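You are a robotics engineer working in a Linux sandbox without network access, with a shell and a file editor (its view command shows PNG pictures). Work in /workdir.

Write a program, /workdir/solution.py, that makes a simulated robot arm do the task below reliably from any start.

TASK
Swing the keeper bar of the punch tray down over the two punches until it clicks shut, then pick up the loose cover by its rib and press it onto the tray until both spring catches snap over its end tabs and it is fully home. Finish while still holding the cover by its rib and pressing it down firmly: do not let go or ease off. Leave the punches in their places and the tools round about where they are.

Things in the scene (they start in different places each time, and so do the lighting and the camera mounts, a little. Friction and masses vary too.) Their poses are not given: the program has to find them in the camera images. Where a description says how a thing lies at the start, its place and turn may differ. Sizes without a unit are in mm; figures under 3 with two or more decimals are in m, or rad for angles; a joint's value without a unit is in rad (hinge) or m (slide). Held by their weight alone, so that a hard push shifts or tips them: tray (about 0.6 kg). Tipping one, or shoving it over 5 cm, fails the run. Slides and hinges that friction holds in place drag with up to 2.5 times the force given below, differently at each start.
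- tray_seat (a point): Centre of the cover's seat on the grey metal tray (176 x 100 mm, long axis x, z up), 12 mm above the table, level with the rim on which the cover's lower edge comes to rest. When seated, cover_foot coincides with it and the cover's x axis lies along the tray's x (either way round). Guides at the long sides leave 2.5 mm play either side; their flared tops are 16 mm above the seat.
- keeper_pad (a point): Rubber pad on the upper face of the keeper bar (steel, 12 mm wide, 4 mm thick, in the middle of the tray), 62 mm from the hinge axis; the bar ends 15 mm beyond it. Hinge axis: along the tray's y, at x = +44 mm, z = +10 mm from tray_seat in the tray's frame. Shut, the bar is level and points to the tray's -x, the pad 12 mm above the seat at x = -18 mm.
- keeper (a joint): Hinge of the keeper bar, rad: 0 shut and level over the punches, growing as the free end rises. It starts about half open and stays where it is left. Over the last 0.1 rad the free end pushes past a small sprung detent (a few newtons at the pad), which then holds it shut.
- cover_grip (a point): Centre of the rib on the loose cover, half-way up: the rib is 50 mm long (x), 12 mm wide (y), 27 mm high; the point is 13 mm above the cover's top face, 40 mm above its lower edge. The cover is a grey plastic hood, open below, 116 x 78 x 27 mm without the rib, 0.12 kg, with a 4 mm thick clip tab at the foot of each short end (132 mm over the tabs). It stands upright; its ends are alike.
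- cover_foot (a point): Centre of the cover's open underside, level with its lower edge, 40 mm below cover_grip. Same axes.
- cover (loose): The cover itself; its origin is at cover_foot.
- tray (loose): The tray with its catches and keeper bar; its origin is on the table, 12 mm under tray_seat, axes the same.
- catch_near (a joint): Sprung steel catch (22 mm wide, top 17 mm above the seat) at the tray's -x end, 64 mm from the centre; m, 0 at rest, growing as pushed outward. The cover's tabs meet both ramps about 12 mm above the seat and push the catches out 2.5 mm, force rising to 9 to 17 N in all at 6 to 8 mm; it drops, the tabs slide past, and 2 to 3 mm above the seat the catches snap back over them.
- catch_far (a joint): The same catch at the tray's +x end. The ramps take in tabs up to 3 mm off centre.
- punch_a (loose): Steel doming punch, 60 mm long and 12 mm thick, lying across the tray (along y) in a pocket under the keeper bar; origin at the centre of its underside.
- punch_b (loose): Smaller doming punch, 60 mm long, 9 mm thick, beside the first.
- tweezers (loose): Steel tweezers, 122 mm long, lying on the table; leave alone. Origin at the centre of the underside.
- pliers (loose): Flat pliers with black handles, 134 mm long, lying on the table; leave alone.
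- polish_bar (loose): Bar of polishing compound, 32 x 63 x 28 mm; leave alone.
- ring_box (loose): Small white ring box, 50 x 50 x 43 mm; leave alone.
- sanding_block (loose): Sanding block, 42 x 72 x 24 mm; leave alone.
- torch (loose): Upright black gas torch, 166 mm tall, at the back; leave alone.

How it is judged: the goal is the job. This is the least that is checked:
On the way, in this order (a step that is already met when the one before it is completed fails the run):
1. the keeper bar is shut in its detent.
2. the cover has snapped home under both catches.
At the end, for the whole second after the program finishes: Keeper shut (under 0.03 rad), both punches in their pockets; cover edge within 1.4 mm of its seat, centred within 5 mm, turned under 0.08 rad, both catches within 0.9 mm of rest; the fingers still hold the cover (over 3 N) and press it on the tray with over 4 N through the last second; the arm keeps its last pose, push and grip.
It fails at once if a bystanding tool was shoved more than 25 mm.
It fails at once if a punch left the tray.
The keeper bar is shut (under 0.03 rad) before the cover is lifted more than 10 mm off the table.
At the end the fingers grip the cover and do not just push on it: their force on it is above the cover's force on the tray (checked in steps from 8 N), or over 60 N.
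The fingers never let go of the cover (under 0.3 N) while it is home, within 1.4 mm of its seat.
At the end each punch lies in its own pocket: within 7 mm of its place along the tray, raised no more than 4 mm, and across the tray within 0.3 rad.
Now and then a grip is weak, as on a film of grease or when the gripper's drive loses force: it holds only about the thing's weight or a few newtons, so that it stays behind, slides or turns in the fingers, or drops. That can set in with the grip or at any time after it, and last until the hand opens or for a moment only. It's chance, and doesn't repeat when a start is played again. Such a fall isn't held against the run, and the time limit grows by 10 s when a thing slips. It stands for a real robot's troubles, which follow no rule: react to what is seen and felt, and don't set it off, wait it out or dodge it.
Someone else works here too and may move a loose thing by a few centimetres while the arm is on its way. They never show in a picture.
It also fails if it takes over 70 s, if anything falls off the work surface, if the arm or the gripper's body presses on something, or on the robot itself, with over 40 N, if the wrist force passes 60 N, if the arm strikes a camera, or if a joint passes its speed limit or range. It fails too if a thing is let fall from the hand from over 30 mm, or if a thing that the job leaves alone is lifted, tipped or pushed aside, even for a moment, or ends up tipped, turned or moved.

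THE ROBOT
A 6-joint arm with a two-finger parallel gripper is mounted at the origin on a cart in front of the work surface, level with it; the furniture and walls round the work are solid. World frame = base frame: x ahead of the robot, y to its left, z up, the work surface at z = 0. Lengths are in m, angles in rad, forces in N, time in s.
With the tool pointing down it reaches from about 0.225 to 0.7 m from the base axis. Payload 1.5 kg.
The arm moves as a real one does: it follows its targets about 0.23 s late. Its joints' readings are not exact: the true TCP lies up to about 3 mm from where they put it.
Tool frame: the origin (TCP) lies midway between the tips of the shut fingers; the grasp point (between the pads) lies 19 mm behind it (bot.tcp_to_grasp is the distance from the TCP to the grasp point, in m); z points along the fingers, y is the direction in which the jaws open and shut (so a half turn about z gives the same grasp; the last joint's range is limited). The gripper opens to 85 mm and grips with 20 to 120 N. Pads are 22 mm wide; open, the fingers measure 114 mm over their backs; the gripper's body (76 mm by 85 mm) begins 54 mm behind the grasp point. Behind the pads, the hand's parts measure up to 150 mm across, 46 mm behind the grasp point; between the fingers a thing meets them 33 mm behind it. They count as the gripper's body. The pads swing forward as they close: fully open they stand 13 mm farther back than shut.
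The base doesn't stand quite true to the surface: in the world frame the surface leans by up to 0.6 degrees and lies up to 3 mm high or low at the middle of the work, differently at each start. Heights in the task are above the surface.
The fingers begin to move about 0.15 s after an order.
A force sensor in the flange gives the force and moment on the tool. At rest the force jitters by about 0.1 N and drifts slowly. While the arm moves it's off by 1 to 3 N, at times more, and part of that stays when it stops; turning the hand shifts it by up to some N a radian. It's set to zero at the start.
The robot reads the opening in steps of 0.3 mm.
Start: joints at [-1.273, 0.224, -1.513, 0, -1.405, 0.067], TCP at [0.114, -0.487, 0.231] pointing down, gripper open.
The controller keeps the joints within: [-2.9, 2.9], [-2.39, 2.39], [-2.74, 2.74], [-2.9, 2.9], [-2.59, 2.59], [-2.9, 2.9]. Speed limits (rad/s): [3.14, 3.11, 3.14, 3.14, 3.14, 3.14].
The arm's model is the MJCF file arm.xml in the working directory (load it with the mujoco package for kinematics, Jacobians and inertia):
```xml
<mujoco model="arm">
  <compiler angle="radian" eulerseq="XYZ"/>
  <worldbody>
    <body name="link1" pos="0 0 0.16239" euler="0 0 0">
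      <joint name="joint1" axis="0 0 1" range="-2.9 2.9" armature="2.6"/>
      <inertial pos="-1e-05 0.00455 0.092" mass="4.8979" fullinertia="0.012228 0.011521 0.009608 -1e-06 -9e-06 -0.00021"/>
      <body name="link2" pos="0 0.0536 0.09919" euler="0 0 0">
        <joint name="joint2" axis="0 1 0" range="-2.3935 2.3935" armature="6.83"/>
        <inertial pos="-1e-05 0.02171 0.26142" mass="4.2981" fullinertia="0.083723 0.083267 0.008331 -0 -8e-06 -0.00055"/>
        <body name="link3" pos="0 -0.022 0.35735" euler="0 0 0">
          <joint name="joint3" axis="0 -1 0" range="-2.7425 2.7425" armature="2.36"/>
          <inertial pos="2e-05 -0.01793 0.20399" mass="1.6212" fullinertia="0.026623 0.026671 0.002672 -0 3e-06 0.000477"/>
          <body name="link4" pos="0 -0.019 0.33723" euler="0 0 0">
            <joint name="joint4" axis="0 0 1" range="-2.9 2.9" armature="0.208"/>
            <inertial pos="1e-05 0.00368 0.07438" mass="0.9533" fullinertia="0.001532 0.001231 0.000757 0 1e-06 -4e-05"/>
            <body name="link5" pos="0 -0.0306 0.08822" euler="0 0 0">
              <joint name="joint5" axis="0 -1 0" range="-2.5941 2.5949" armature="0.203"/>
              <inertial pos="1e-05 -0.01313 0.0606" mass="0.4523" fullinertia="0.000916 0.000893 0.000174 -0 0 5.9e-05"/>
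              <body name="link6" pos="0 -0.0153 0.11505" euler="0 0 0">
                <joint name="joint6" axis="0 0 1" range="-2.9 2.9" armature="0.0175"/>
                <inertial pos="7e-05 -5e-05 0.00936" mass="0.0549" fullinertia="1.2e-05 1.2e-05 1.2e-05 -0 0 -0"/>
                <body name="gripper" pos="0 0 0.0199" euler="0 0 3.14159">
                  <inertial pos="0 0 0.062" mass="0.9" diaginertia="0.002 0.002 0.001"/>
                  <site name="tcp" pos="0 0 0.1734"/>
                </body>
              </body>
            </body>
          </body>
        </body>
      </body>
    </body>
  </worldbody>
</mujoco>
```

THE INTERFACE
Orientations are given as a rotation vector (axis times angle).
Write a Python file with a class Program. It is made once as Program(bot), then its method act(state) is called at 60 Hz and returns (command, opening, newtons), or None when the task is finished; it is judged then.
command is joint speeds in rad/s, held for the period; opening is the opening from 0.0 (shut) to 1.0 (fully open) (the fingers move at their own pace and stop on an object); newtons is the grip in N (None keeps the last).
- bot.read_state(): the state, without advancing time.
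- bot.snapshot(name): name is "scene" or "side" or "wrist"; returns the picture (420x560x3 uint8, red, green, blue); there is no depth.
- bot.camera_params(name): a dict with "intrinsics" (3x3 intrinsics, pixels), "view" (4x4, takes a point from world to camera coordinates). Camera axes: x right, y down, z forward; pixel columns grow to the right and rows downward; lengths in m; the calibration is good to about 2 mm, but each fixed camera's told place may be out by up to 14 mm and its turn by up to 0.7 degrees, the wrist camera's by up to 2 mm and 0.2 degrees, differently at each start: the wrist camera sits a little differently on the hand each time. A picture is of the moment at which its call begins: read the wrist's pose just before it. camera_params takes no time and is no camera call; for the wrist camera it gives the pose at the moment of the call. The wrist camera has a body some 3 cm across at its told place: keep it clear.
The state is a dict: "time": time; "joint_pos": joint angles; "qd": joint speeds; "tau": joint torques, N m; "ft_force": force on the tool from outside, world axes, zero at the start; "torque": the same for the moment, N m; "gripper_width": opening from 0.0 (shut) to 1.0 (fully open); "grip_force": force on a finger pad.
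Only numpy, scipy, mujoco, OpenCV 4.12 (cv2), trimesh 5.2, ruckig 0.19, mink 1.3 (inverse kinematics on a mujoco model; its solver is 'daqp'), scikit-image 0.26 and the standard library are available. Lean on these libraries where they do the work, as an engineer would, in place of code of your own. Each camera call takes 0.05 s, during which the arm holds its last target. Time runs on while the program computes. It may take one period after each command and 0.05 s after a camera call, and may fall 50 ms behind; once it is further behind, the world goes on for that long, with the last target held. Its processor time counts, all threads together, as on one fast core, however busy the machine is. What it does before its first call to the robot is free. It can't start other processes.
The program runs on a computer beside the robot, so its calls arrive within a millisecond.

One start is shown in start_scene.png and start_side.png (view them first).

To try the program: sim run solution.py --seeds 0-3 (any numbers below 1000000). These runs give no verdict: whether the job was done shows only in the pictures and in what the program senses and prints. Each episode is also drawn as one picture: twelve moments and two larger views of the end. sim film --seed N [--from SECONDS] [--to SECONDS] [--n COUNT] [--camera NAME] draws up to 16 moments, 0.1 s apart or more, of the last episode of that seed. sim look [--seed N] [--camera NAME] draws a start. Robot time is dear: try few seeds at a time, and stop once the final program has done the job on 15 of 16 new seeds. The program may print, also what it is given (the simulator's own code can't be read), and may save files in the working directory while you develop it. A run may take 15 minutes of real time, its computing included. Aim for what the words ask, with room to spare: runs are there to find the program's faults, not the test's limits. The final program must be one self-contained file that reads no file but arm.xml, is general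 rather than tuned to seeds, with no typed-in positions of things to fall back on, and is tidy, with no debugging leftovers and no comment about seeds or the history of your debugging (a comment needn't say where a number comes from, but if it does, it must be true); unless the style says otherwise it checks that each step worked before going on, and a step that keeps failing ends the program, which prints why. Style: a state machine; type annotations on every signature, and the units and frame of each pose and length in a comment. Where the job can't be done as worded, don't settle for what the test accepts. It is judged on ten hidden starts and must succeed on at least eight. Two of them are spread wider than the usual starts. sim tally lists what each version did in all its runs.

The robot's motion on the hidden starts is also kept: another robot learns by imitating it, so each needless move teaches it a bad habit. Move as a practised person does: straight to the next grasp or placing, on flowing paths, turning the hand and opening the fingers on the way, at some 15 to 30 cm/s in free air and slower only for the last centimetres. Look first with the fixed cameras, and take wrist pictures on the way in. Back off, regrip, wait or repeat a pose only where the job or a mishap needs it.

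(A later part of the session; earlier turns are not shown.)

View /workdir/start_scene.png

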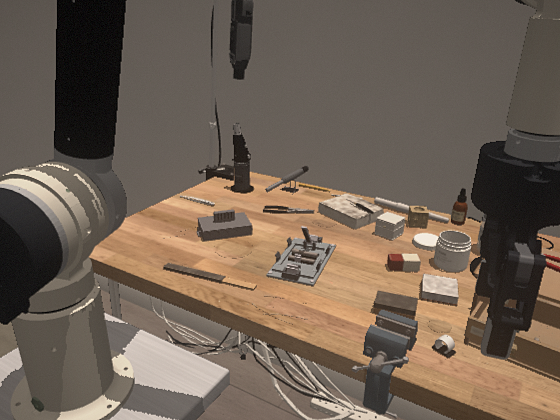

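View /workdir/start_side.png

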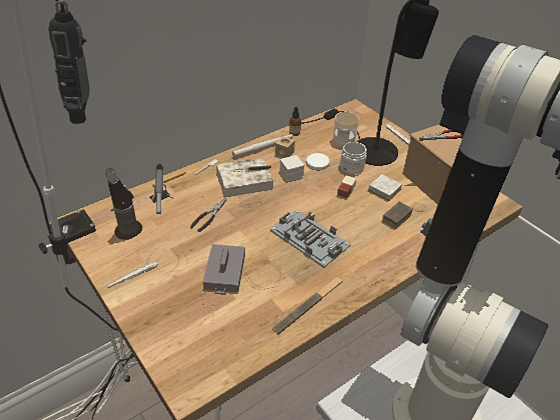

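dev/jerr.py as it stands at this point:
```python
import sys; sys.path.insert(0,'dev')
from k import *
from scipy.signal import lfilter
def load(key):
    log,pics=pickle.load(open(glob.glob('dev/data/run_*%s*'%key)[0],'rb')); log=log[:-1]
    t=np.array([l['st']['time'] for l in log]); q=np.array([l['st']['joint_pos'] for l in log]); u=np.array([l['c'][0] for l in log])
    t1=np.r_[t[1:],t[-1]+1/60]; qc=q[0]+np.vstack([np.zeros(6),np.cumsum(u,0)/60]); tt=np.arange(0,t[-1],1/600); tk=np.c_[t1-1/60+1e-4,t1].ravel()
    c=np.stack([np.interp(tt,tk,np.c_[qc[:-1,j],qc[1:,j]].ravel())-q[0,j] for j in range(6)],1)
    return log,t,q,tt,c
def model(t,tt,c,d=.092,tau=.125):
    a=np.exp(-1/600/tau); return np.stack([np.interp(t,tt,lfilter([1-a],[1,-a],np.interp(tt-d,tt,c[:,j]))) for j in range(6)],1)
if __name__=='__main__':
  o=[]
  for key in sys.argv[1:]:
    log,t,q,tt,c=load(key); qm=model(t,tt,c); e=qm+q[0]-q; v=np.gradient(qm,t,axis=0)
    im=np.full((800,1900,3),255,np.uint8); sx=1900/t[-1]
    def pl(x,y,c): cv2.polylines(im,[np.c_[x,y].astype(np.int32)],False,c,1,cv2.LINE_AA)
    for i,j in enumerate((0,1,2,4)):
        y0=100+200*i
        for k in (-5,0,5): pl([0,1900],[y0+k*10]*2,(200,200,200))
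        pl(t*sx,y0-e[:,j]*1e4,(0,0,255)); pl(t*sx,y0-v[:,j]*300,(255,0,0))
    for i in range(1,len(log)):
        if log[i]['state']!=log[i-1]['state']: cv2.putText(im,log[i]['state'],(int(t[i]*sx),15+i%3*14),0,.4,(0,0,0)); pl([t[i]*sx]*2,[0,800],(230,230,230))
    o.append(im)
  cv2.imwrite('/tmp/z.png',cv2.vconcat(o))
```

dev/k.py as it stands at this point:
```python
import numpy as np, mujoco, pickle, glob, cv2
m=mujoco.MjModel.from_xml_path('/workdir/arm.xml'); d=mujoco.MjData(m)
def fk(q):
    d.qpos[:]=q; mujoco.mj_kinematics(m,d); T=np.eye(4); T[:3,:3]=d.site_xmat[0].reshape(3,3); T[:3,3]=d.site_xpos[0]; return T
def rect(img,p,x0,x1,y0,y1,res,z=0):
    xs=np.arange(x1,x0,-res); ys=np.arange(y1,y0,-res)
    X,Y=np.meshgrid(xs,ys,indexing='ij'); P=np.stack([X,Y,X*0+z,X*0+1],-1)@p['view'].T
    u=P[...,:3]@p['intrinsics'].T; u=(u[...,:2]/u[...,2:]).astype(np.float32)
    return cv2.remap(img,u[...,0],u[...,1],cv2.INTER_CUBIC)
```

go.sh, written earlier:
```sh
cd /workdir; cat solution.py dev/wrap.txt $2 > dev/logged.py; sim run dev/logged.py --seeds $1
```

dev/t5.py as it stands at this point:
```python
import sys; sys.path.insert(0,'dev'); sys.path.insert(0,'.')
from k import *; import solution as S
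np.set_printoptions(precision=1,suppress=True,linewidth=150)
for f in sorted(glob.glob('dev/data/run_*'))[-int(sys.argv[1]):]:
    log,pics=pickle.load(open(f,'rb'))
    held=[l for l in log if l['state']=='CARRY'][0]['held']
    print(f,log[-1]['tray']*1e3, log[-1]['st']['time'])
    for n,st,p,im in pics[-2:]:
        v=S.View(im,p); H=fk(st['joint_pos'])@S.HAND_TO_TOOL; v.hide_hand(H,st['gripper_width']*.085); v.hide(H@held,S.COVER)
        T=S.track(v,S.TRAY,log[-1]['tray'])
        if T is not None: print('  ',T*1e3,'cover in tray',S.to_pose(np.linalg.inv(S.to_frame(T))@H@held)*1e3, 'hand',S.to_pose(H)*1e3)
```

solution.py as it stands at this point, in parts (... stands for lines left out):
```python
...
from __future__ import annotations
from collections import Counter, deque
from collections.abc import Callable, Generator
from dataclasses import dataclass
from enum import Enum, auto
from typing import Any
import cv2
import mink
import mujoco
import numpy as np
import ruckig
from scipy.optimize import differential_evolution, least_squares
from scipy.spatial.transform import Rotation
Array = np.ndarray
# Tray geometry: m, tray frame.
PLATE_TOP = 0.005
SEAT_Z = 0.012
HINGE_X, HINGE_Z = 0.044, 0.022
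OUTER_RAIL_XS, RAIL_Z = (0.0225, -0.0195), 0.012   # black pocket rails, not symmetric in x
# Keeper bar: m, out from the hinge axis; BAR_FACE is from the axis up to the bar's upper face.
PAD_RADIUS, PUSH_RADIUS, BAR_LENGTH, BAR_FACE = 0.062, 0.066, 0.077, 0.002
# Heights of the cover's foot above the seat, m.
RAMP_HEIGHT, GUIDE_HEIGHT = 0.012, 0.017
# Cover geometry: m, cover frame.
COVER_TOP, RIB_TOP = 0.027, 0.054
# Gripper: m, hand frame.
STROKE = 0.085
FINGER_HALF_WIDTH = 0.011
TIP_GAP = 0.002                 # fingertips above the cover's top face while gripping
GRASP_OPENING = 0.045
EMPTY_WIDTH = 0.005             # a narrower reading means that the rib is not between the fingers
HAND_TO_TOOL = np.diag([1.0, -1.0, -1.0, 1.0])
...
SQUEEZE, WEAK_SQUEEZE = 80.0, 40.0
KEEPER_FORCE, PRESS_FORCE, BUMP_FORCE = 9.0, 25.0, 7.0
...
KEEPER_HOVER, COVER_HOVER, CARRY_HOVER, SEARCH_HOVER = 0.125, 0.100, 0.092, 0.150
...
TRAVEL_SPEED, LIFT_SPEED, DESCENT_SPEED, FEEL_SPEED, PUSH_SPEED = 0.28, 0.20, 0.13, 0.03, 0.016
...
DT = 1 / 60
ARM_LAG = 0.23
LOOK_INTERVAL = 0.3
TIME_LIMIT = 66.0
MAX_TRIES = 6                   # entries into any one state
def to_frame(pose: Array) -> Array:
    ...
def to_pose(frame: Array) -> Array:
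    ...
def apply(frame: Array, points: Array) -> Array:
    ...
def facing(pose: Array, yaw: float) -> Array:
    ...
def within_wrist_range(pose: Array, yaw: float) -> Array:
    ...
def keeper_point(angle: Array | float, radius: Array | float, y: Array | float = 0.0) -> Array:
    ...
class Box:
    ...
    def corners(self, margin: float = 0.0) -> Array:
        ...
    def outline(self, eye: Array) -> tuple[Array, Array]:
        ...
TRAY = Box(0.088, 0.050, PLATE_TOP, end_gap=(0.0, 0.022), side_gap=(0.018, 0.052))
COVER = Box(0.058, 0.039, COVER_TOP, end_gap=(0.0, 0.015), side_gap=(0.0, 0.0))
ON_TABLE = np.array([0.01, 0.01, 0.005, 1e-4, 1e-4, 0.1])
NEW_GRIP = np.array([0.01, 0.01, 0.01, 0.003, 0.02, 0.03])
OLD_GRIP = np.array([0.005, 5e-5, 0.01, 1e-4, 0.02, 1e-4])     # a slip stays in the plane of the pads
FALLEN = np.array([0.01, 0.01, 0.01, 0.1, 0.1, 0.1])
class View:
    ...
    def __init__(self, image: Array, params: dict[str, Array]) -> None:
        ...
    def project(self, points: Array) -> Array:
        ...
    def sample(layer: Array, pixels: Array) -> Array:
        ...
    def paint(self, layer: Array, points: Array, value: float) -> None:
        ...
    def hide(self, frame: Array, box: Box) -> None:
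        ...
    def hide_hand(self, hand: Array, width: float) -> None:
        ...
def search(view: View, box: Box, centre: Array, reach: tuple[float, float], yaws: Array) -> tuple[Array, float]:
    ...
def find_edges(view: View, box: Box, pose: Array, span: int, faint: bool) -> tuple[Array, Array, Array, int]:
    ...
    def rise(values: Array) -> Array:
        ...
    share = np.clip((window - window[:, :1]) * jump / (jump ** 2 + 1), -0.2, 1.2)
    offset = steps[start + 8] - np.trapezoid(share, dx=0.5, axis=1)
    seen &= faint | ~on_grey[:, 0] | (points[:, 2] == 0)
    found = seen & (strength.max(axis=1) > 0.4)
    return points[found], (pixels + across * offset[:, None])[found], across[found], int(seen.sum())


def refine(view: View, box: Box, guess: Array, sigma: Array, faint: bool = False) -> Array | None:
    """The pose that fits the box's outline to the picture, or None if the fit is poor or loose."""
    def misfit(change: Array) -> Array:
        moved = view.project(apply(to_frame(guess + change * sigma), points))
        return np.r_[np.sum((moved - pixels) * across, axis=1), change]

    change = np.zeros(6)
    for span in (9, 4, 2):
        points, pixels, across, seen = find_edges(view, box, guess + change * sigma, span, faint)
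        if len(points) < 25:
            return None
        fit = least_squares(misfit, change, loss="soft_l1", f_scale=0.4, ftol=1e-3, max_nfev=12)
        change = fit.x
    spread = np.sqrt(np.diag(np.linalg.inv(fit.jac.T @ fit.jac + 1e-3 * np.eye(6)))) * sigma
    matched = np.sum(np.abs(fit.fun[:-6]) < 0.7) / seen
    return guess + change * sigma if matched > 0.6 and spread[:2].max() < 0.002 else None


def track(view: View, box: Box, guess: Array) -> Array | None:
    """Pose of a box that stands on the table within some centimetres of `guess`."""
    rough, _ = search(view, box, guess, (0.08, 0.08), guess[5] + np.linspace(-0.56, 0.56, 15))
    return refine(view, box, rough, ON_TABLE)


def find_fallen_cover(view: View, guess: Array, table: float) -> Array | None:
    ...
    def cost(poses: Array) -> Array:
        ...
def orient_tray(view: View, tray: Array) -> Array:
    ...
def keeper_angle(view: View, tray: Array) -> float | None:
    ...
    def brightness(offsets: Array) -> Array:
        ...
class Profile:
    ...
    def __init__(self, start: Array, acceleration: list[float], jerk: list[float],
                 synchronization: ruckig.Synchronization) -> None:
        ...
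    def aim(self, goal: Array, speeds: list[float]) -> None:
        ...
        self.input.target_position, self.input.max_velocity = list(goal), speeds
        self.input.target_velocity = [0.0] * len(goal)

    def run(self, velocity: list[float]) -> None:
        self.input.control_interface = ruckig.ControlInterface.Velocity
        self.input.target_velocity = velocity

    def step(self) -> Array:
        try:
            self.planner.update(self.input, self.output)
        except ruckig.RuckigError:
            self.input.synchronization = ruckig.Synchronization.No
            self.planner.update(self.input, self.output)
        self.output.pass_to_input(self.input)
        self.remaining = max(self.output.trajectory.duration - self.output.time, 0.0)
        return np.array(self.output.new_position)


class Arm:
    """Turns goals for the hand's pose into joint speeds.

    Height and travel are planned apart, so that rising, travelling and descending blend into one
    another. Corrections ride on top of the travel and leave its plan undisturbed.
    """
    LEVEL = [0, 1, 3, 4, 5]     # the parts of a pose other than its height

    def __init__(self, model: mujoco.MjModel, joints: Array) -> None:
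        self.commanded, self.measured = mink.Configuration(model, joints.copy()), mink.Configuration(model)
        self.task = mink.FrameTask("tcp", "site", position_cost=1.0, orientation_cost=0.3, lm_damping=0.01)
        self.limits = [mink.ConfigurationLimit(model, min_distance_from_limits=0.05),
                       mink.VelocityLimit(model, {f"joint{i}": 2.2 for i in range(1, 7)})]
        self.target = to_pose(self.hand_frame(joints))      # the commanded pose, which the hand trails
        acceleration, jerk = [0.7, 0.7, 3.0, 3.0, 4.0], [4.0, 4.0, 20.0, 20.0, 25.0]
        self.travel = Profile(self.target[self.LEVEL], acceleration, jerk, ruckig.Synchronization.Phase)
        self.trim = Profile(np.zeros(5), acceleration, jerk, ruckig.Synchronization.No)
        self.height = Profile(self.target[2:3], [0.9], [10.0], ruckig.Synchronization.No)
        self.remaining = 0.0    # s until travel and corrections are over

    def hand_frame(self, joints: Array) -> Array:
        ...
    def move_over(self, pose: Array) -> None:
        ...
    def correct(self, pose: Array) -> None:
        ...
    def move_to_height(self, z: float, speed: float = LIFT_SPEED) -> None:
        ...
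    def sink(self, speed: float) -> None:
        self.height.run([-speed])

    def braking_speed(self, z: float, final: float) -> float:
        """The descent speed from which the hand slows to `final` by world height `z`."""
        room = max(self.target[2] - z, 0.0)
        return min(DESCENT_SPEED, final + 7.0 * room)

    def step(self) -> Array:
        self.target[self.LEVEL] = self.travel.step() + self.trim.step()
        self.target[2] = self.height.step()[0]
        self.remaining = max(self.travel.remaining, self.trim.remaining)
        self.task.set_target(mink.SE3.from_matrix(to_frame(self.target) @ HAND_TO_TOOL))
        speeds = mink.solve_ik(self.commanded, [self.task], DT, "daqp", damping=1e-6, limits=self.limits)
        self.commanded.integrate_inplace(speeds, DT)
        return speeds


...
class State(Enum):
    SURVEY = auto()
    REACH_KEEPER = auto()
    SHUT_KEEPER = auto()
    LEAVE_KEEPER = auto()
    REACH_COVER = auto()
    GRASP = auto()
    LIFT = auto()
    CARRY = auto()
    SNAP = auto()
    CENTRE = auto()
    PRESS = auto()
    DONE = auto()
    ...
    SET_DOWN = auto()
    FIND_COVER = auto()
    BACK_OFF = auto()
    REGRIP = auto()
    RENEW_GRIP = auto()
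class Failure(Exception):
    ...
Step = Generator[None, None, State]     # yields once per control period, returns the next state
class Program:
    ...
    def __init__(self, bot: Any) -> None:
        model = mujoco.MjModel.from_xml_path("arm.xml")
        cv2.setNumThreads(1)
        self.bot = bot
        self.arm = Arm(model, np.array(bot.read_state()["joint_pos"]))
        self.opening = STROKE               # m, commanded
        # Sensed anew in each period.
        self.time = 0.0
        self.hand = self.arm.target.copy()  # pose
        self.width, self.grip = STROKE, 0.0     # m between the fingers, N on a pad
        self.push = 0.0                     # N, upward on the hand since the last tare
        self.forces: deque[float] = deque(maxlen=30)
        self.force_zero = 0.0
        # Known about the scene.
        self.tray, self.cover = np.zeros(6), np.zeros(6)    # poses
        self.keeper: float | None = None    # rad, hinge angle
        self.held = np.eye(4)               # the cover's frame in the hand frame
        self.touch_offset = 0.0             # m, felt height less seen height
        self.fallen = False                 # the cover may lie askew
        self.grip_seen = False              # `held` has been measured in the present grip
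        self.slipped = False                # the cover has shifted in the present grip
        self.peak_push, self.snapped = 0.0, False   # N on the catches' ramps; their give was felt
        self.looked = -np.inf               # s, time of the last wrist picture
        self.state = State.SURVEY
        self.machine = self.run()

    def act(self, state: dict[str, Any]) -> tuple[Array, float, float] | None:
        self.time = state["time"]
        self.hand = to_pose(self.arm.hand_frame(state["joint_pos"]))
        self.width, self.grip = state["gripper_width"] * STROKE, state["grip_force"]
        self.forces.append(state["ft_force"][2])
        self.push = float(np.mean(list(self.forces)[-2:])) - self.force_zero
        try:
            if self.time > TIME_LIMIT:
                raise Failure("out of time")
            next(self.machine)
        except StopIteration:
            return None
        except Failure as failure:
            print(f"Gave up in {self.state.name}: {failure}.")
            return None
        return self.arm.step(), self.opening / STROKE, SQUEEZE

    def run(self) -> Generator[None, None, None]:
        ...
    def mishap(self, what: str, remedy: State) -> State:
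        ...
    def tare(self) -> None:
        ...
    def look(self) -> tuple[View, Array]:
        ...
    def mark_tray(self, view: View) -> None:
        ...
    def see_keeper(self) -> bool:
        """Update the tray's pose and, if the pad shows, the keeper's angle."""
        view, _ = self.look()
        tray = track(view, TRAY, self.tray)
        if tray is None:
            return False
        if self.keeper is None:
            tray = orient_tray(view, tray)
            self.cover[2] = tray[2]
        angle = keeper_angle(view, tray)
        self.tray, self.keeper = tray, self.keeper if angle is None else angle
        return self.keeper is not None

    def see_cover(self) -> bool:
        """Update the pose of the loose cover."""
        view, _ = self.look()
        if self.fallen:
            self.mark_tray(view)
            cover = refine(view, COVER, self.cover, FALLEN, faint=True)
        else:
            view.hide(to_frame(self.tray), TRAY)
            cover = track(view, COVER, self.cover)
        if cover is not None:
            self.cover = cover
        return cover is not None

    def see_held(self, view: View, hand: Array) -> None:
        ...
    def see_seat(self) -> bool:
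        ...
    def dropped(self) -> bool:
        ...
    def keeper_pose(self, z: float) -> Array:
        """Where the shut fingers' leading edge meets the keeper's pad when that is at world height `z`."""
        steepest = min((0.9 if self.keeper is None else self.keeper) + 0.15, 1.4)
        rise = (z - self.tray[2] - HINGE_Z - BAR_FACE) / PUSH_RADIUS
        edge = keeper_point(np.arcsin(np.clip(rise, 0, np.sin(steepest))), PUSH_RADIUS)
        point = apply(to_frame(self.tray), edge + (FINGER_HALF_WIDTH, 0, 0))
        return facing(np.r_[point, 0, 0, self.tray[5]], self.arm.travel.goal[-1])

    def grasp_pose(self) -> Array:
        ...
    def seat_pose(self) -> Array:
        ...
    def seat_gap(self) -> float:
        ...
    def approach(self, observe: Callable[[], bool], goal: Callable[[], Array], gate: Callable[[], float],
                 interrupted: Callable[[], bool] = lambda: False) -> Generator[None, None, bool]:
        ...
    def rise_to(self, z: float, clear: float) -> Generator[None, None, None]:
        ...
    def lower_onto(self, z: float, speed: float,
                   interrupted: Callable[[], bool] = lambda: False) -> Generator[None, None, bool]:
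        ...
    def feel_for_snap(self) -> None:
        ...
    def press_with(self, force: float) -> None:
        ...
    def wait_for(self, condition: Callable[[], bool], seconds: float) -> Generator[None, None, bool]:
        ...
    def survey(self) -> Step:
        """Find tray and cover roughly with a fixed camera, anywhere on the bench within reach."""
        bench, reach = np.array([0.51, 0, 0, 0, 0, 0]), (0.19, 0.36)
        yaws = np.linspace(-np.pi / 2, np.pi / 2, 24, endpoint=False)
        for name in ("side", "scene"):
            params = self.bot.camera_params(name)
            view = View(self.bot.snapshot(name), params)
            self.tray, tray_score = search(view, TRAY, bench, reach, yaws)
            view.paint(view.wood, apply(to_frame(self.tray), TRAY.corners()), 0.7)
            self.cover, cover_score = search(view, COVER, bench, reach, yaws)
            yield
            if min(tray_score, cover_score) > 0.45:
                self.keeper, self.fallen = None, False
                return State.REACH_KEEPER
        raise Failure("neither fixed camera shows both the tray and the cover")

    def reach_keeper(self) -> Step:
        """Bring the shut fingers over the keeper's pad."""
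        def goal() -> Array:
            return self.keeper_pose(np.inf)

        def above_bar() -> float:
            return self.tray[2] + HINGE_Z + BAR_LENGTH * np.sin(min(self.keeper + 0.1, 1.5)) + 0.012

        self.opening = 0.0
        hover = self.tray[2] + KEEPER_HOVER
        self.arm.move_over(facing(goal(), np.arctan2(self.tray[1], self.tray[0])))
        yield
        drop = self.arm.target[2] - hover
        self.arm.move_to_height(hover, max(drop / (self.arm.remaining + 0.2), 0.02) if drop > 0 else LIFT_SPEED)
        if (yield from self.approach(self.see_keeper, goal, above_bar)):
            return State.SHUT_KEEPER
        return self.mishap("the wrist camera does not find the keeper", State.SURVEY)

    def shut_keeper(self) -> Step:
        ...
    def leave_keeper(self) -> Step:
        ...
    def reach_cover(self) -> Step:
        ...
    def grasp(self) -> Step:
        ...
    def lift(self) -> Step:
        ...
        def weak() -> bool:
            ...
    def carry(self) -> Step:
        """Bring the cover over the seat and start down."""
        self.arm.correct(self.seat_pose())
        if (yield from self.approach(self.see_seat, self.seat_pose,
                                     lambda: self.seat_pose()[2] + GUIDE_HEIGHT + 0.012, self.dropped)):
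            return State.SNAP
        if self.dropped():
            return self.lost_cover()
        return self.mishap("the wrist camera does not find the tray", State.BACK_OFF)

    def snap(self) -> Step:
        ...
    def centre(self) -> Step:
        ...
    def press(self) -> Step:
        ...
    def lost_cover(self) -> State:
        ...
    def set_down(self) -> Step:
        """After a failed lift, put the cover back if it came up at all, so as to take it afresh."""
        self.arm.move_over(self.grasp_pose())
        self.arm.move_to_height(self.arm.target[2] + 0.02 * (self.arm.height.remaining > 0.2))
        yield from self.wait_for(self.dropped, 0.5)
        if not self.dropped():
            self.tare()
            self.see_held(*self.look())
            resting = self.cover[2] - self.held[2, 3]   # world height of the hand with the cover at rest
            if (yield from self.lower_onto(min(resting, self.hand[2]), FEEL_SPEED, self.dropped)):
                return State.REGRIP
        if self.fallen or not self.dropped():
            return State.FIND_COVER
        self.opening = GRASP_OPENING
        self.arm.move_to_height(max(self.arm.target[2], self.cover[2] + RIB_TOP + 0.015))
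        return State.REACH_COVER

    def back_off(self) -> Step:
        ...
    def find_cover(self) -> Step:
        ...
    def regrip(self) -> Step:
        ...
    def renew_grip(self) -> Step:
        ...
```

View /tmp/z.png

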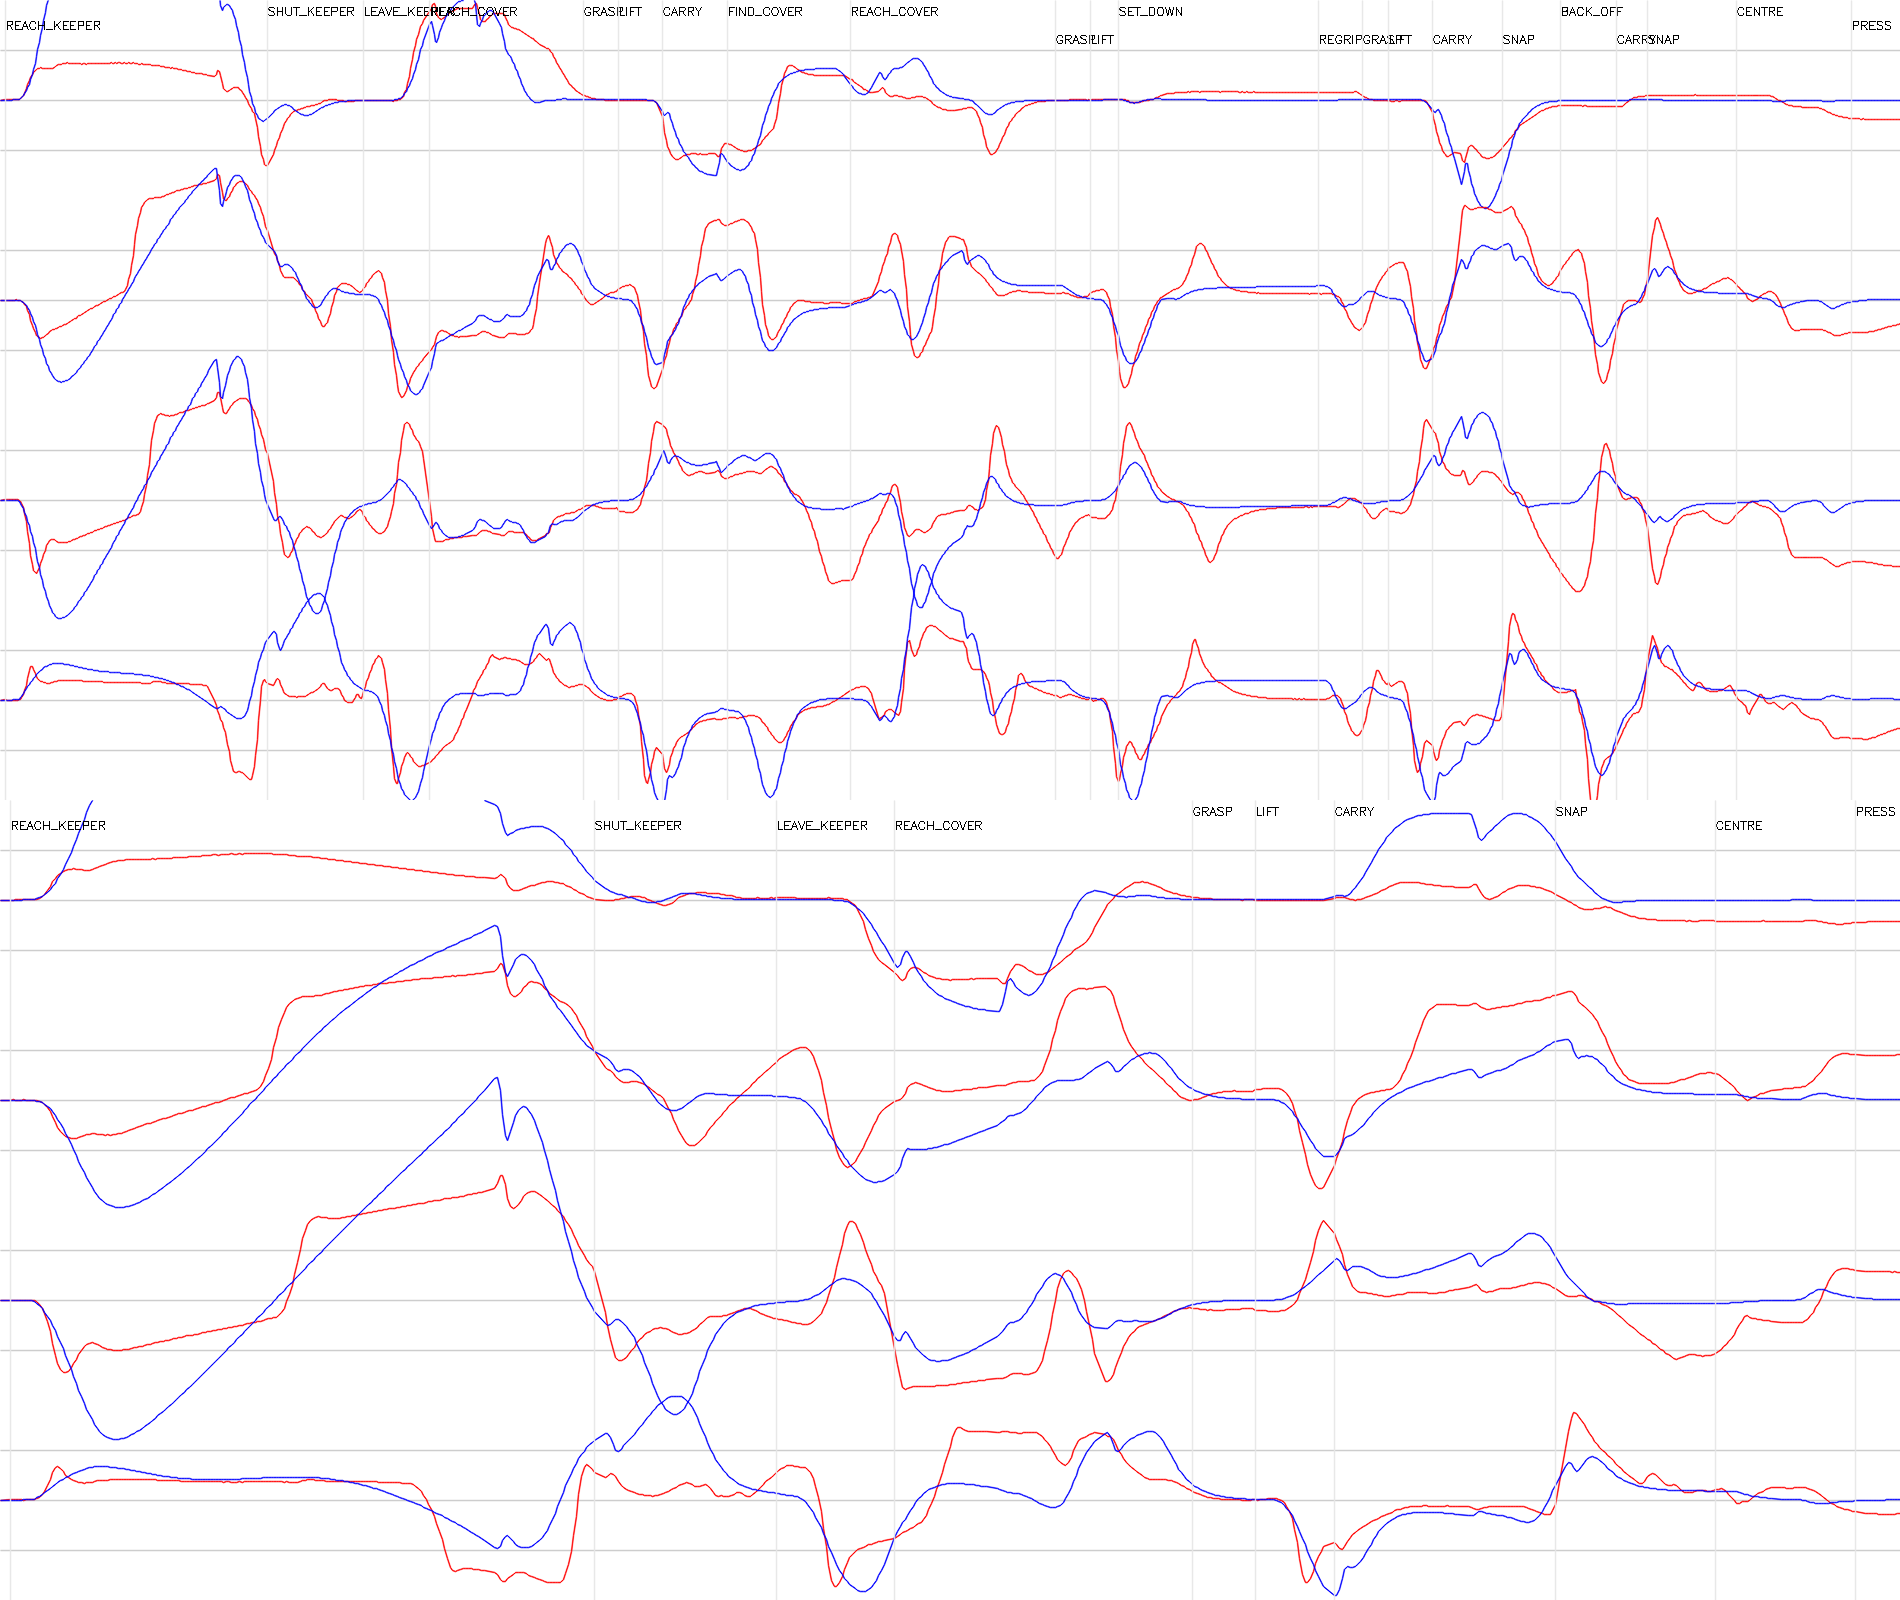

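```bash
cd /workdir; cat > dev/jfit.py <<'E'
import sys; sys.path.insert(0,'dev')
from jerr import *
from scipy.optimize import least_squares
from scipy.signal import lfilter
np.set_printoptions(precision=4,suppress=True)
def servo(x,p,mode):
    w,ki,v0,lim,I0=p; q=0; I=I0; out=np.empty(len(x)); dt=1/120; xp=x[0]; v=0
    for k,xx in enumerate(x):
        vc=(xx-xp)/dt; xp=xx; e=xx-q
        if mode==0: I+=ki*dt*e/(1+(vc/v0)**4)
        elif mode==1: I+=ki*dt*e/(1+(v/v0)**4)
        else: I+=ki*dt*max(min(e,v0/10),-v0/10)
        I=max(-lim,min(lim,I)); y=xx+I; qn=min(max(q,y-w),y+w); v=(qn-q)/dt; q=qn; out[k]=q
    return out
if __name__=='__main__':
 for key in sys.argv[1:]:
  log,t,q,tt,c=load(key); free=np.array([abs(l['f'][0])<3.5 and l['state'] not in('CENTRE','PRESS') for l in log])
  for j in (0,1,2,4):
    for mode in (0,1,2):
      def res(p):
        a=np.exp(-1/600/p[1]); x=lfilter([1-a],[1,-a],np.interp(tt-p[0],tt,c[:,j]))[::5]
        return (np.interp(t,tt[::5],servo(x.tolist(),p[2:],mode))+q[0,j]-q[:,j])[free]*1e3
      r=least_squares(res,[.095,.125,.004,4,.08,.006,0],x_scale=[.01,.01,.001,1,.02,.001,.001],diff_step=None,max_nfev=30); print(key,j,mode,r.x,'rms %.2f'%r.fun.std())
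E
python dev/jfit.py 36352137 38883612
```

```text
36352137 0 0 [0.1006 0.1202 0.0036 3.5861 0.0742 0.006  0.002 ] rms 0.75
36352137 0 1 [0.1007 0.1209 0.0036 3.5023 0.0764 0.0051 0.0024] rms 0.79
36352137 0 2 [0.0841 0.1481 0.0034 2.2278 1.1532 0.0121 0.0012] rms 1.78
36352137 1 0 [ 0.127   0.1113  0.0016  0.2996  3.6452  0.006  -0.0032] rms 2.01
36352137 1 1 [ 0.1291  0.1046  0.0021  5.0284  0.0339  0.0147 -0.0021] rms 1.94
36352137 1 2 [ 0.1307  0.1095  0.0012  3.9284 -0.2585 -0.     -0.0049] rms 2.19
36352137 2 0 [ 0.1001  0.1268  0.0037  1.8622  0.1835  0.006  -0.0018] rms 1.59
36352137 2 1 [ 0.1     0.1272  0.0036  1.8626  0.1906  0.006  -0.0018] rms 1.59
36352137 2 2 [0.0977 0.1346 0.0044 3.0861 0.0679 0.0039 0.0015] rms 1.59
36352137 4 0 [0.0941 0.1267 0.0035 1.0002 0.4348 0.006  0.0001] rms 1.11
36352137 4 1 [0.0941 0.1267 0.0035 0.9995 0.4429 0.006  0.0001] rms 1.11
36352137 4 2 [0.0937 0.1276 0.0034 1.0065 0.0572 0.0055 0.    ] rms 1.12
38883612 0 0 [ 0.103   0.119   0.003  13.5641  0.0049  0.006   0.0021] rms 0.34
38883612 0 1 [0.1034 0.1188 0.0034 3.0211 0.0321 0.006  0.0024] rms 0.34
38883612 0 2 [ 0.1042  0.1188  0.0029 -1.0797 -0.2391 -0.0027 -0.0014] rms 0.49
38883612 1 0 [ 0.1365  0.0943  0.0021 -0.9073 -0.0005  0.006  -0.0024] rms 2.46
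38883612 1 1 [  0.137    0.0938   0.0022 -40.3086  -0.       0.0026  -0.011 ] rms 2.48
38883612 1 2 [ 0.1176  0.1153  0.0025  0.5616 -0.2335  0.     -0.0069] rms 2.77
38883612 2 0 [ 0.0963  0.1263  0.0049  7.416   0.0749  0.006  -0.0008] rms 1.54
38883612 2 1 [ 0.099   0.1252  0.0053  8.4197  0.0741  0.006  -0.0016] rms 1.65
38883612 2 2 [0.0947 0.1473 0.0053 5.724  0.4856 0.0102 0.0013] rms 2.24
38883612 4 0 [ 0.0913  0.124   0.0045  0.8658 21.3286  0.006   0.0003] rms 1.82
38883612 4 1 [0.1045 0.1108 0.0034 4.7868 0.0335 0.006  0.0006] rms 2.21
38883612 4 2 [0.0913 0.124  0.0045 0.8658 0.4333 0.0071 0.0003] rms 1.82
```

```bash
cd /workdir; cat > dev/xerr.py <<'E'
import sys; sys.path.insert(0,'dev')
from k import *
np.set_printoptions(precision=1,suppress=True,linewidth=170)
for f in sorted(glob.glob('dev/data/run_*'))[-int(sys.argv[1]):]:
    log,pics=pickle.load(open(f,'rb')); S=[l for l in log if l['state']=='SNAP']
    if not S: continue
    home=S[0]['tray'][2]+.012-S[0]['held'][2,3]; o=[]
    for g in (.02,.016,.012,.007):
        l=next((l for l in S+[l for l in log if l['state']=='CENTRE'] if l['hand'][2]<home+g),S[-1]); o.append((l['hand']-l['tgt'])[[0,1,5]]*1e3)
    print(f[-12:],*o)
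E
python dev/xerr.py 6
python - <<'E'
exec(open('dev/ed.py').read())
rep('''class Arm:
''','''class SlackTakeUp:
    """Feeds a joint across its dead band when it reverses.

    A joint that reverses stands still for some 7 mrad, which its servo makes up only once it runs
    slowly. This adds most of that at once and fades it out as the servo takes over.
    """
    HALF_BAND = np.array([0.003, 0.003, 0.003, 0.0, 0.003, 0.0])    # rad, per joint

    def __init__(self) -> None:
        self.side = np.zeros(6)     # -1 to 1: the side of the band that each joint bears on
        self.lead = np.zeros(6)     # rad, added to the joint targets

    def step(self, speeds: Array, in_contact: bool) -> Array:
        """Joint speeds to add for this period."""
        side = np.clip(self.side + speeds * DT / 0.0005, -1, 1)
        change = -3.5 * DT * self.lead / (1 + (speeds / 0.075) ** 4)
        if not in_contact:
            change += self.HALF_BAND * (side - self.side)
        self.side, self.lead = side, self.lead + change
        return change / DT


class Arm:
''')
rep("        self.remaining = 0.0    # s until travel","        self.slack = SlackTakeUp()\n        self.remaining = 0.0    # s until travel")
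rep("    def step(self) -> Array:\n        self.target[self.LEVEL]","    def step(self, in_contact: bool) -> Array:\n        \"\"\"Joint speeds for this period.\"\"\"\n        self.target[self.LEVEL]")
rep("        return speeds\n","        return speeds + self.slack.step(speeds, in_contact)\n")
rep("self.arm.step(), self.opening","self.arm.step(in_contact=self.push > 4), self.opening")
block("        if self.keeper is None:\n            tray","    def see_cover",'''        if not self.tray_oriented:
            tray, self.tray_oriented = orient_tray(view, tray), True
            self.cover[2] = tray[2]
        angle = keeper_angle(view, tray)
        self.tray, self.keeper = tray, self.keeper if angle is None else angle
        return True

''')
rep("        self.keeper: float | None = None    # rad, hinge angle\n","        self.tray_oriented = False          # the tray's yaw is known beyond a half turn\n        self.keeper = KEEPER_UNSEEN         # rad, hinge angle\n")
rep("self.keeper, self.fallen = None, False","self.tray_oriented = False")
rep("min((0.9 if self.keeper is None else self.keeper) + 0.15, 1.4)","min(self.keeper + 0.15, 1.4)")
rep("# Heights of the cover's foot","KEEPER_UNSEEN = 0.95            # rad; the path for this hinge angle also sweeps up any lower one\n# Heights of the cover's foot")
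rep("does not find the keeper\"","does not find the tray\"")
rep("min(resting, self.hand[2]), FEEL_SPEED,","min(resting, self.hand[2]), 1.5 * FEEL_SPEED,")
save()
E
cat > dev/t7.py <<'E'
import sys; sys.path.insert(0,'dev'); sys.path.insert(0,'.')
from k import *; import solution as S
log,pics=pickle.load(open(glob.glob('dev/data/run_*35127527*')[0],'rb'))
n,st,p,im=pics[1]; v=S.View(im,p); v.hide_hand(fk(st['joint_pos'])@S.HAND_TO_TOOL,0)
g=log[10]['tray']; r,sc=S.search(v,S.TRAY,g,(.08,.08),g[5]+np.linspace(-.56,.56,15)); print(r,sc,log[-1]['tray'])
T=log[-1]['tray']; pts,px,ac,seen=S.find_edges(v,S.TRAY,T,9,False); print(seen,np.round(((v.project(S.apply(S.to_frame(T),pts))-px)*ac).sum(1),1))
E
python dev/t7.py
```

```text
70404394.pkl [ 0.1 -1.5 -5.4] [ 0.1 -1.  -3.5] [ 0.4 -0.4 -1.6] [ 1.   0.3 -0.3]
31337319.pkl [-1.2 -1.9 -9.2] [-0.4 -1.  -4.5] [ 0.7 -0.  -1.2] [2.9 0.9 0. ]
38883612.pkl [-0.5  1.2 -4.7] [ 0.4  1.6 -0.9] [2.  2.2 1.6] [2.1 1.9 2.4]
56567851.pkl [ 1.1 -0.7 -7.2] [ 0.9 -0.5 -4.1] [ 0.8 -0.  -1.6] [ 1.3  0.7 -0.1]
36352137.pkl [ 1.2  1.3 10.1] [2.7 0.4 3.9] [ 0.3 -0.3 -0.8] [ 1.1 -0.3 -0.7]
[ 0.414       0.219       0.          0.          0.         -0.26179939] 0.5895234942436218 [ 4.15986343e-01  2.16503325e-01 -3.19484359e-03 -8.72174291e-09
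 -2.54009006e-07 -2.73883424e-01]
82 [ 1.5  1.1  0.9  0.9  0.9  0.8  0.9  0.9  0.8  0.9  1.   1.   1.   1.2
  1.2  1.1  1.2  1.2  1.2  1.3  4.6  2.9  2.3  2.8  2.2  5.   2.2  3.1
  5.   5.3  3.6  4.   5.7  3.4  3.1  3.2  3.3  2.2  3.8  3.4  3.4  3.4
  3.4  3.9  3.1  4.2  3.5  2.7 -1.5 -2.5 -2.  -2.5 -3.1 -3.1 -1.1 -1.5
 -0.8 -1.  -1.1 -1.1 -1.  -1.4 -1.1 -1.  -2.  -3.4 -1.4 -1.4 -1.1 -5.1
 -5.1 -5.2 -5.2 -5.6 -5.7 -5.7 -5.8 -5.9 -5.9 -6.3 -6.2 -6.2]
```

```bash
cd /workdir; python - <<'E'
exec(open('dev/ed.py').read())
block("def refine(","    def misfit",'''def refine(view: View, box: Box, guess: Array, sigma: Array, tolerance: float = 0.7,
           faint: bool = False) -> Array | None:
    """The pose that fits the box's outline to the picture.

    None if the outline leaves the pose loose, or if too little of it fits within `tolerance` px.
    """
''')
rep("np.abs(fit.fun[:-6]) < 0.7","np.abs(fit.fun[:-6]) < tolerance")
rep("    return refine(view, box, rough, ON_TABLE)","    return refine(view, box, rough, ON_TABLE, tolerance=1.5)    # pictures taken in passing are blurred")
save()
E
sed 's/COND/np.linalg.norm(s.hand[:2]-s.tray[:2])<0.07/' dev/x_drop.tpl > dev/x_drop.txt; sh dev/go.sh 11,12 dev/x_drop.txt;  sed 's/COND/s.state.name=="SNAP"/' dev/x_drop.tpl > dev/x_drop.txt; sh dev/go.sh 3 dev/x_drop.txt; python dev/xerr.py 3
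```

```text
seed 11: ran (21.77 s, 0.17 s of it while the program computed)
  peaks (forces smoothed over 0.04 s; joint_speed as a share of its limit): {'wrist_N': 24.05, 'joint_speed': 0.54}
  printed:
      survey 438.0 219.0 -261.8 | 585.0 -27.0 1047.2
      2.93 keeper True 415.8 218.7 -1.0 -261.2 0.86
      3.62 keeper True 415.4 216.5 -4.4 -273.2 0.86
      5.30 keeper True 416.3 215.8 -2.0 -264.8 0.02
      6.03 cover True 571.2 -39.3 -13.2 0.0 -0.0 974.9
      6.62 cover True 568.7 -34.2 -3.0 0.0 0.0 973.9
      6.92 cover True 568.1 -33.4 -2.8 0.0 -0.0 973.5
      8.50 held None -0.6 -1.9 -29.5 1.7 0.7 -0.1
      9.47 held None -0.6 -1.9 -29.5 1.7 0.7 -0.1
           seat False 416.3 215.8 -2.0 -264.8
      INJECT 9.65
      9.78 held None -0.6 -1.9 -29.5 1.7 0.7 -0.1
           seat True 416.3 215.8 -2.0 -264.8
    10.0 s: the cover is no longer in the fingers; going to FIND_COVER.
      11.13 cover False 430.1 183.4 23.2 220.1 95.0 -184.4
      11.45 cover False 430.1 183.4 23.2 220.1 95.0 -184.4
      11.77 cover False 430.1 183.4 23.2 220.1 95.0 -184.4
      12.08 cover False 430.1 183.4 23.2 220.1 95.0 -184.4
      12.40 cover False 430.1 183.4 23.2 220.1 95.0 -184.4
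      12.72 cover False 430.1 183.4 23.2 220.1 95.0 -184.4
    12.7 s: the wrist camera does not find the cover; going to FIND_COVER.
      13.80 cover True 416.4 132.8 4.3 74.6 -87.8 247.5
      14.77 cover True 417.1 132.1 2.5 75.3 -81.2 244.2
      16.73 held None -0.5 -1.5 -29.3 -0.4 10.4 -0.8
      17.05 held None -0.5 -1.5 -29.3 -0.4 10.4 -0.8
           seat True 416.3 215.8 -2.0 -264.8
      17.45 held None -0.5 -1.5 -29.3 -0.4 10.4 -0.8
           seat True 415.3 217.7 -3.5 -275.7
      18.85 held None -0.5 -1.5 -29.3 -0.4 10.4 -0.8
           seat True 413.5 218.0 -3.1 -276.9
      19.43 held None -0.5 -1.5 -29.3 -0.4 10.4 -0.8
           seat True 413.5 218.0 -3.0 -276.6
    Done after 20.4 s: the cover is home, pressed with 24 N.
      FINAL cover in tray -0.0 1.4 11.4 -0.3 3.8 3.6 snapped True peak 23.6 19404217.pkl
    SURVEY 0.0, REACH_KEEPER 0.1, SHUT_KEEPER 3.6, LEAVE_KEEPER 4.6, REACH_COVER 5.4, GRASP 7.7, LIFT 8.1, CARRY 8.6, FIND_COVER 10.0, REACH_COVER 11.1, FIND_COVER 12.7, REACH_COVER 13.6, GRASP 15.9, LIFT 16.3, CARRY 16.8, SNAP 17.4, CENTRE 18.5, PRESS 20.0, DONE 20.4
      touch 0.8 gap -0.6 grip 82 xyerr 0.1 1.4
seed 12: ran (18.09 s, 0.29 s of it while the program computed)
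  peaks (forces smoothed over 0.04 s; joint_speed as a share of its limit): {'wrist_N': 24.48, 'joint_speed': 0.27}
  printed:
      survey 549.0 -153.0 -130.9 | 441.0 117.0 1309.0
      2.15 keeper True 544.2 -161.7 4.0 -181.9 0.72
      2.82 keeper True 544.3 -162.4 4.7 -184.6 0.72
      4.70 keeper True 544.4 -162.7 4.9 -183.4 -0.01
      5.45 cover True 436.8 108.0 1.4 -0.0 0.0 1308.2
      5.98 cover True 438.1 108.6 2.3 -0.0 0.0 1307.1
      7.27 held None 0.2 -1.2 -27.3 -0.3 -3.3 -0.6
      8.25 held None 0.2 -1.2 -27.3 -0.3 -3.3 -0.6
           seat True 544.4 -162.7 4.9 -183.4
      INJECT 8.4667
      8.68 held None 0.7 -1.1 -37.3 -0.3 4.0 -0.6
           seat True 544.6 -162.5 5.0 -184.7
    8.8 s: the cover is no longer in the fingers; going to FIND_COVER.
      10.18 cover True 544.1 -151.7 30.2 103.0 101.9 -101.4
      10.86 cover True 543.0 -152.4 27.6 79.7 78.4 -94.7
      12.86 held None -0.5 -1.2 -27.9 0.7 1.3 -0.1
      13.18 held None -0.8 -0.9 -28.7 0.9 1.6 -2.3
           seat True 544.4 -162.9 5.0 -182.8
      13.54 held None -0.8 -0.9 -28.7 0.9 1.6 -2.3
           seat True 544.2 -162.9 5.1 -182.3
      14.72 held None -0.8 -0.9 -28.7 0.9 1.6 -2.3
           seat True 541.1 -162.3 5.0 -181.8
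      15.32 held None -0.8 -0.9 -28.7 0.9 1.6 -2.3
           seat True 541.1 -162.3 5.0 -181.7
    Done after 16.7 s: the cover is home, pressed with 25 N.
      FINAL cover in tray 0.5 0.4 11.2 -0.1 -3.4 1.1 snapped True peak 24.6 38412854.pkl
    SURVEY 0.0, REACH_KEEPER 0.1, SHUT_KEEPER 2.8, LEAVE_KEEPER 4.0, REACH_COVER 4.8, GRASP 6.5, LIFT 6.8, CARRY 7.3, SNAP 8.7, FIND_COVER 8.8, REACH_COVER 10.1, GRASP 12.1, LIFT 12.5, CARRY 12.9, SNAP 13.5, CENTRE 14.5, PRESS 15.9, DONE 16.7
      touch -2.1 gap -0.8 grip 82 xyerr 0.4 0.4
seed 11 drawn, picture: /workdir/pics/film_17_11.png
seed 12 drawn, picture: /workdir/pics/film_17_12.png
2 run
seed 3: ran (13.11 s, 0.47 s of it while the program computed)
  peaks (forces smoothed over 0.04 s; joint_speed as a share of its limit): {'wrist_N': 17.58, 'joint_speed': 0.51}; upsets: ['cover was moved 25 mm at 1.7 s']
  printed:
      survey 537.0 210.0 261.8 | 456.0 -78.0 1439.9
      3.10 keeper True 529.9 216.2 0.0 271.0 0.68
      3.80 keeper True 530.7 215.3 0.5 267.9 0.68
      5.62 keeper True 530.7 215.6 0.6 267.7 -0.0
      6.37 cover False 456.0 -78.0 0.0 0.0 0.0 1439.9
      6.68 cover True 438.4 -52.3 -1.2 -0.0 -0.0 1468.9
      7.33 cover True 438.1 -51.8 -1.4 -0.0 -0.0 1466.5
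      8.63 held None -0.6 -1.4 -27.8 -0.3 -5.4 0.0
      9.62 held None -0.6 -1.4 -27.8 -0.3 -5.4 0.0
           seat True 530.7 215.6 0.6 267.7
      10.03 held None -0.6 -1.4 -27.8 -0.3 -5.4 0.0
           seat True 530.7 215.3 0.8 270.0
      INJECT 10.0333
    10.3 s: the cover is no longer in the fingers; going to FIND_COVER.
    Gave up in FIND_COVER: the cover is nowhere to be seen with its rib up.
      FINAL cover in tray -4.2 -5.1 124.1 0.2 -8.0 8.0 snapped False peak 1.2 14883080.pkl
    SURVEY 0.0, REACH_KEEPER 0.1, SHUT_KEEPER 3.8, LEAVE_KEEPER 4.9, REACH_COVER 5.7, GRASP 7.8, LIFT 8.2, CARRY 8.7, SNAP 10.0, FIND_COVER 10.3
      touch -1.7 gap 112.1 grip 0 xyerr -2.8 -5.8
seed 3 drawn, picture: /workdir/pics/film_18_3.png
1 run
19404217.pkl [-2.9 -6.6 16.8] [-2.9 -5.1  9. ] [-2.1 -2.9  3.3] [0.2 0.3 0.1]
38412854.pkl [ 0.  -1.4 -2.5] [-0.2 -1.4 -2.5] [-0.5 -1.3 -2.5] [-0.7 -1.3 -2.5]
14883080.pkl [-3.6 -4.1  9.1] [-3.6 -4.1  9.1] [-3.6 -4.1  9.1] [-3.6 -4.1  9.1]
```

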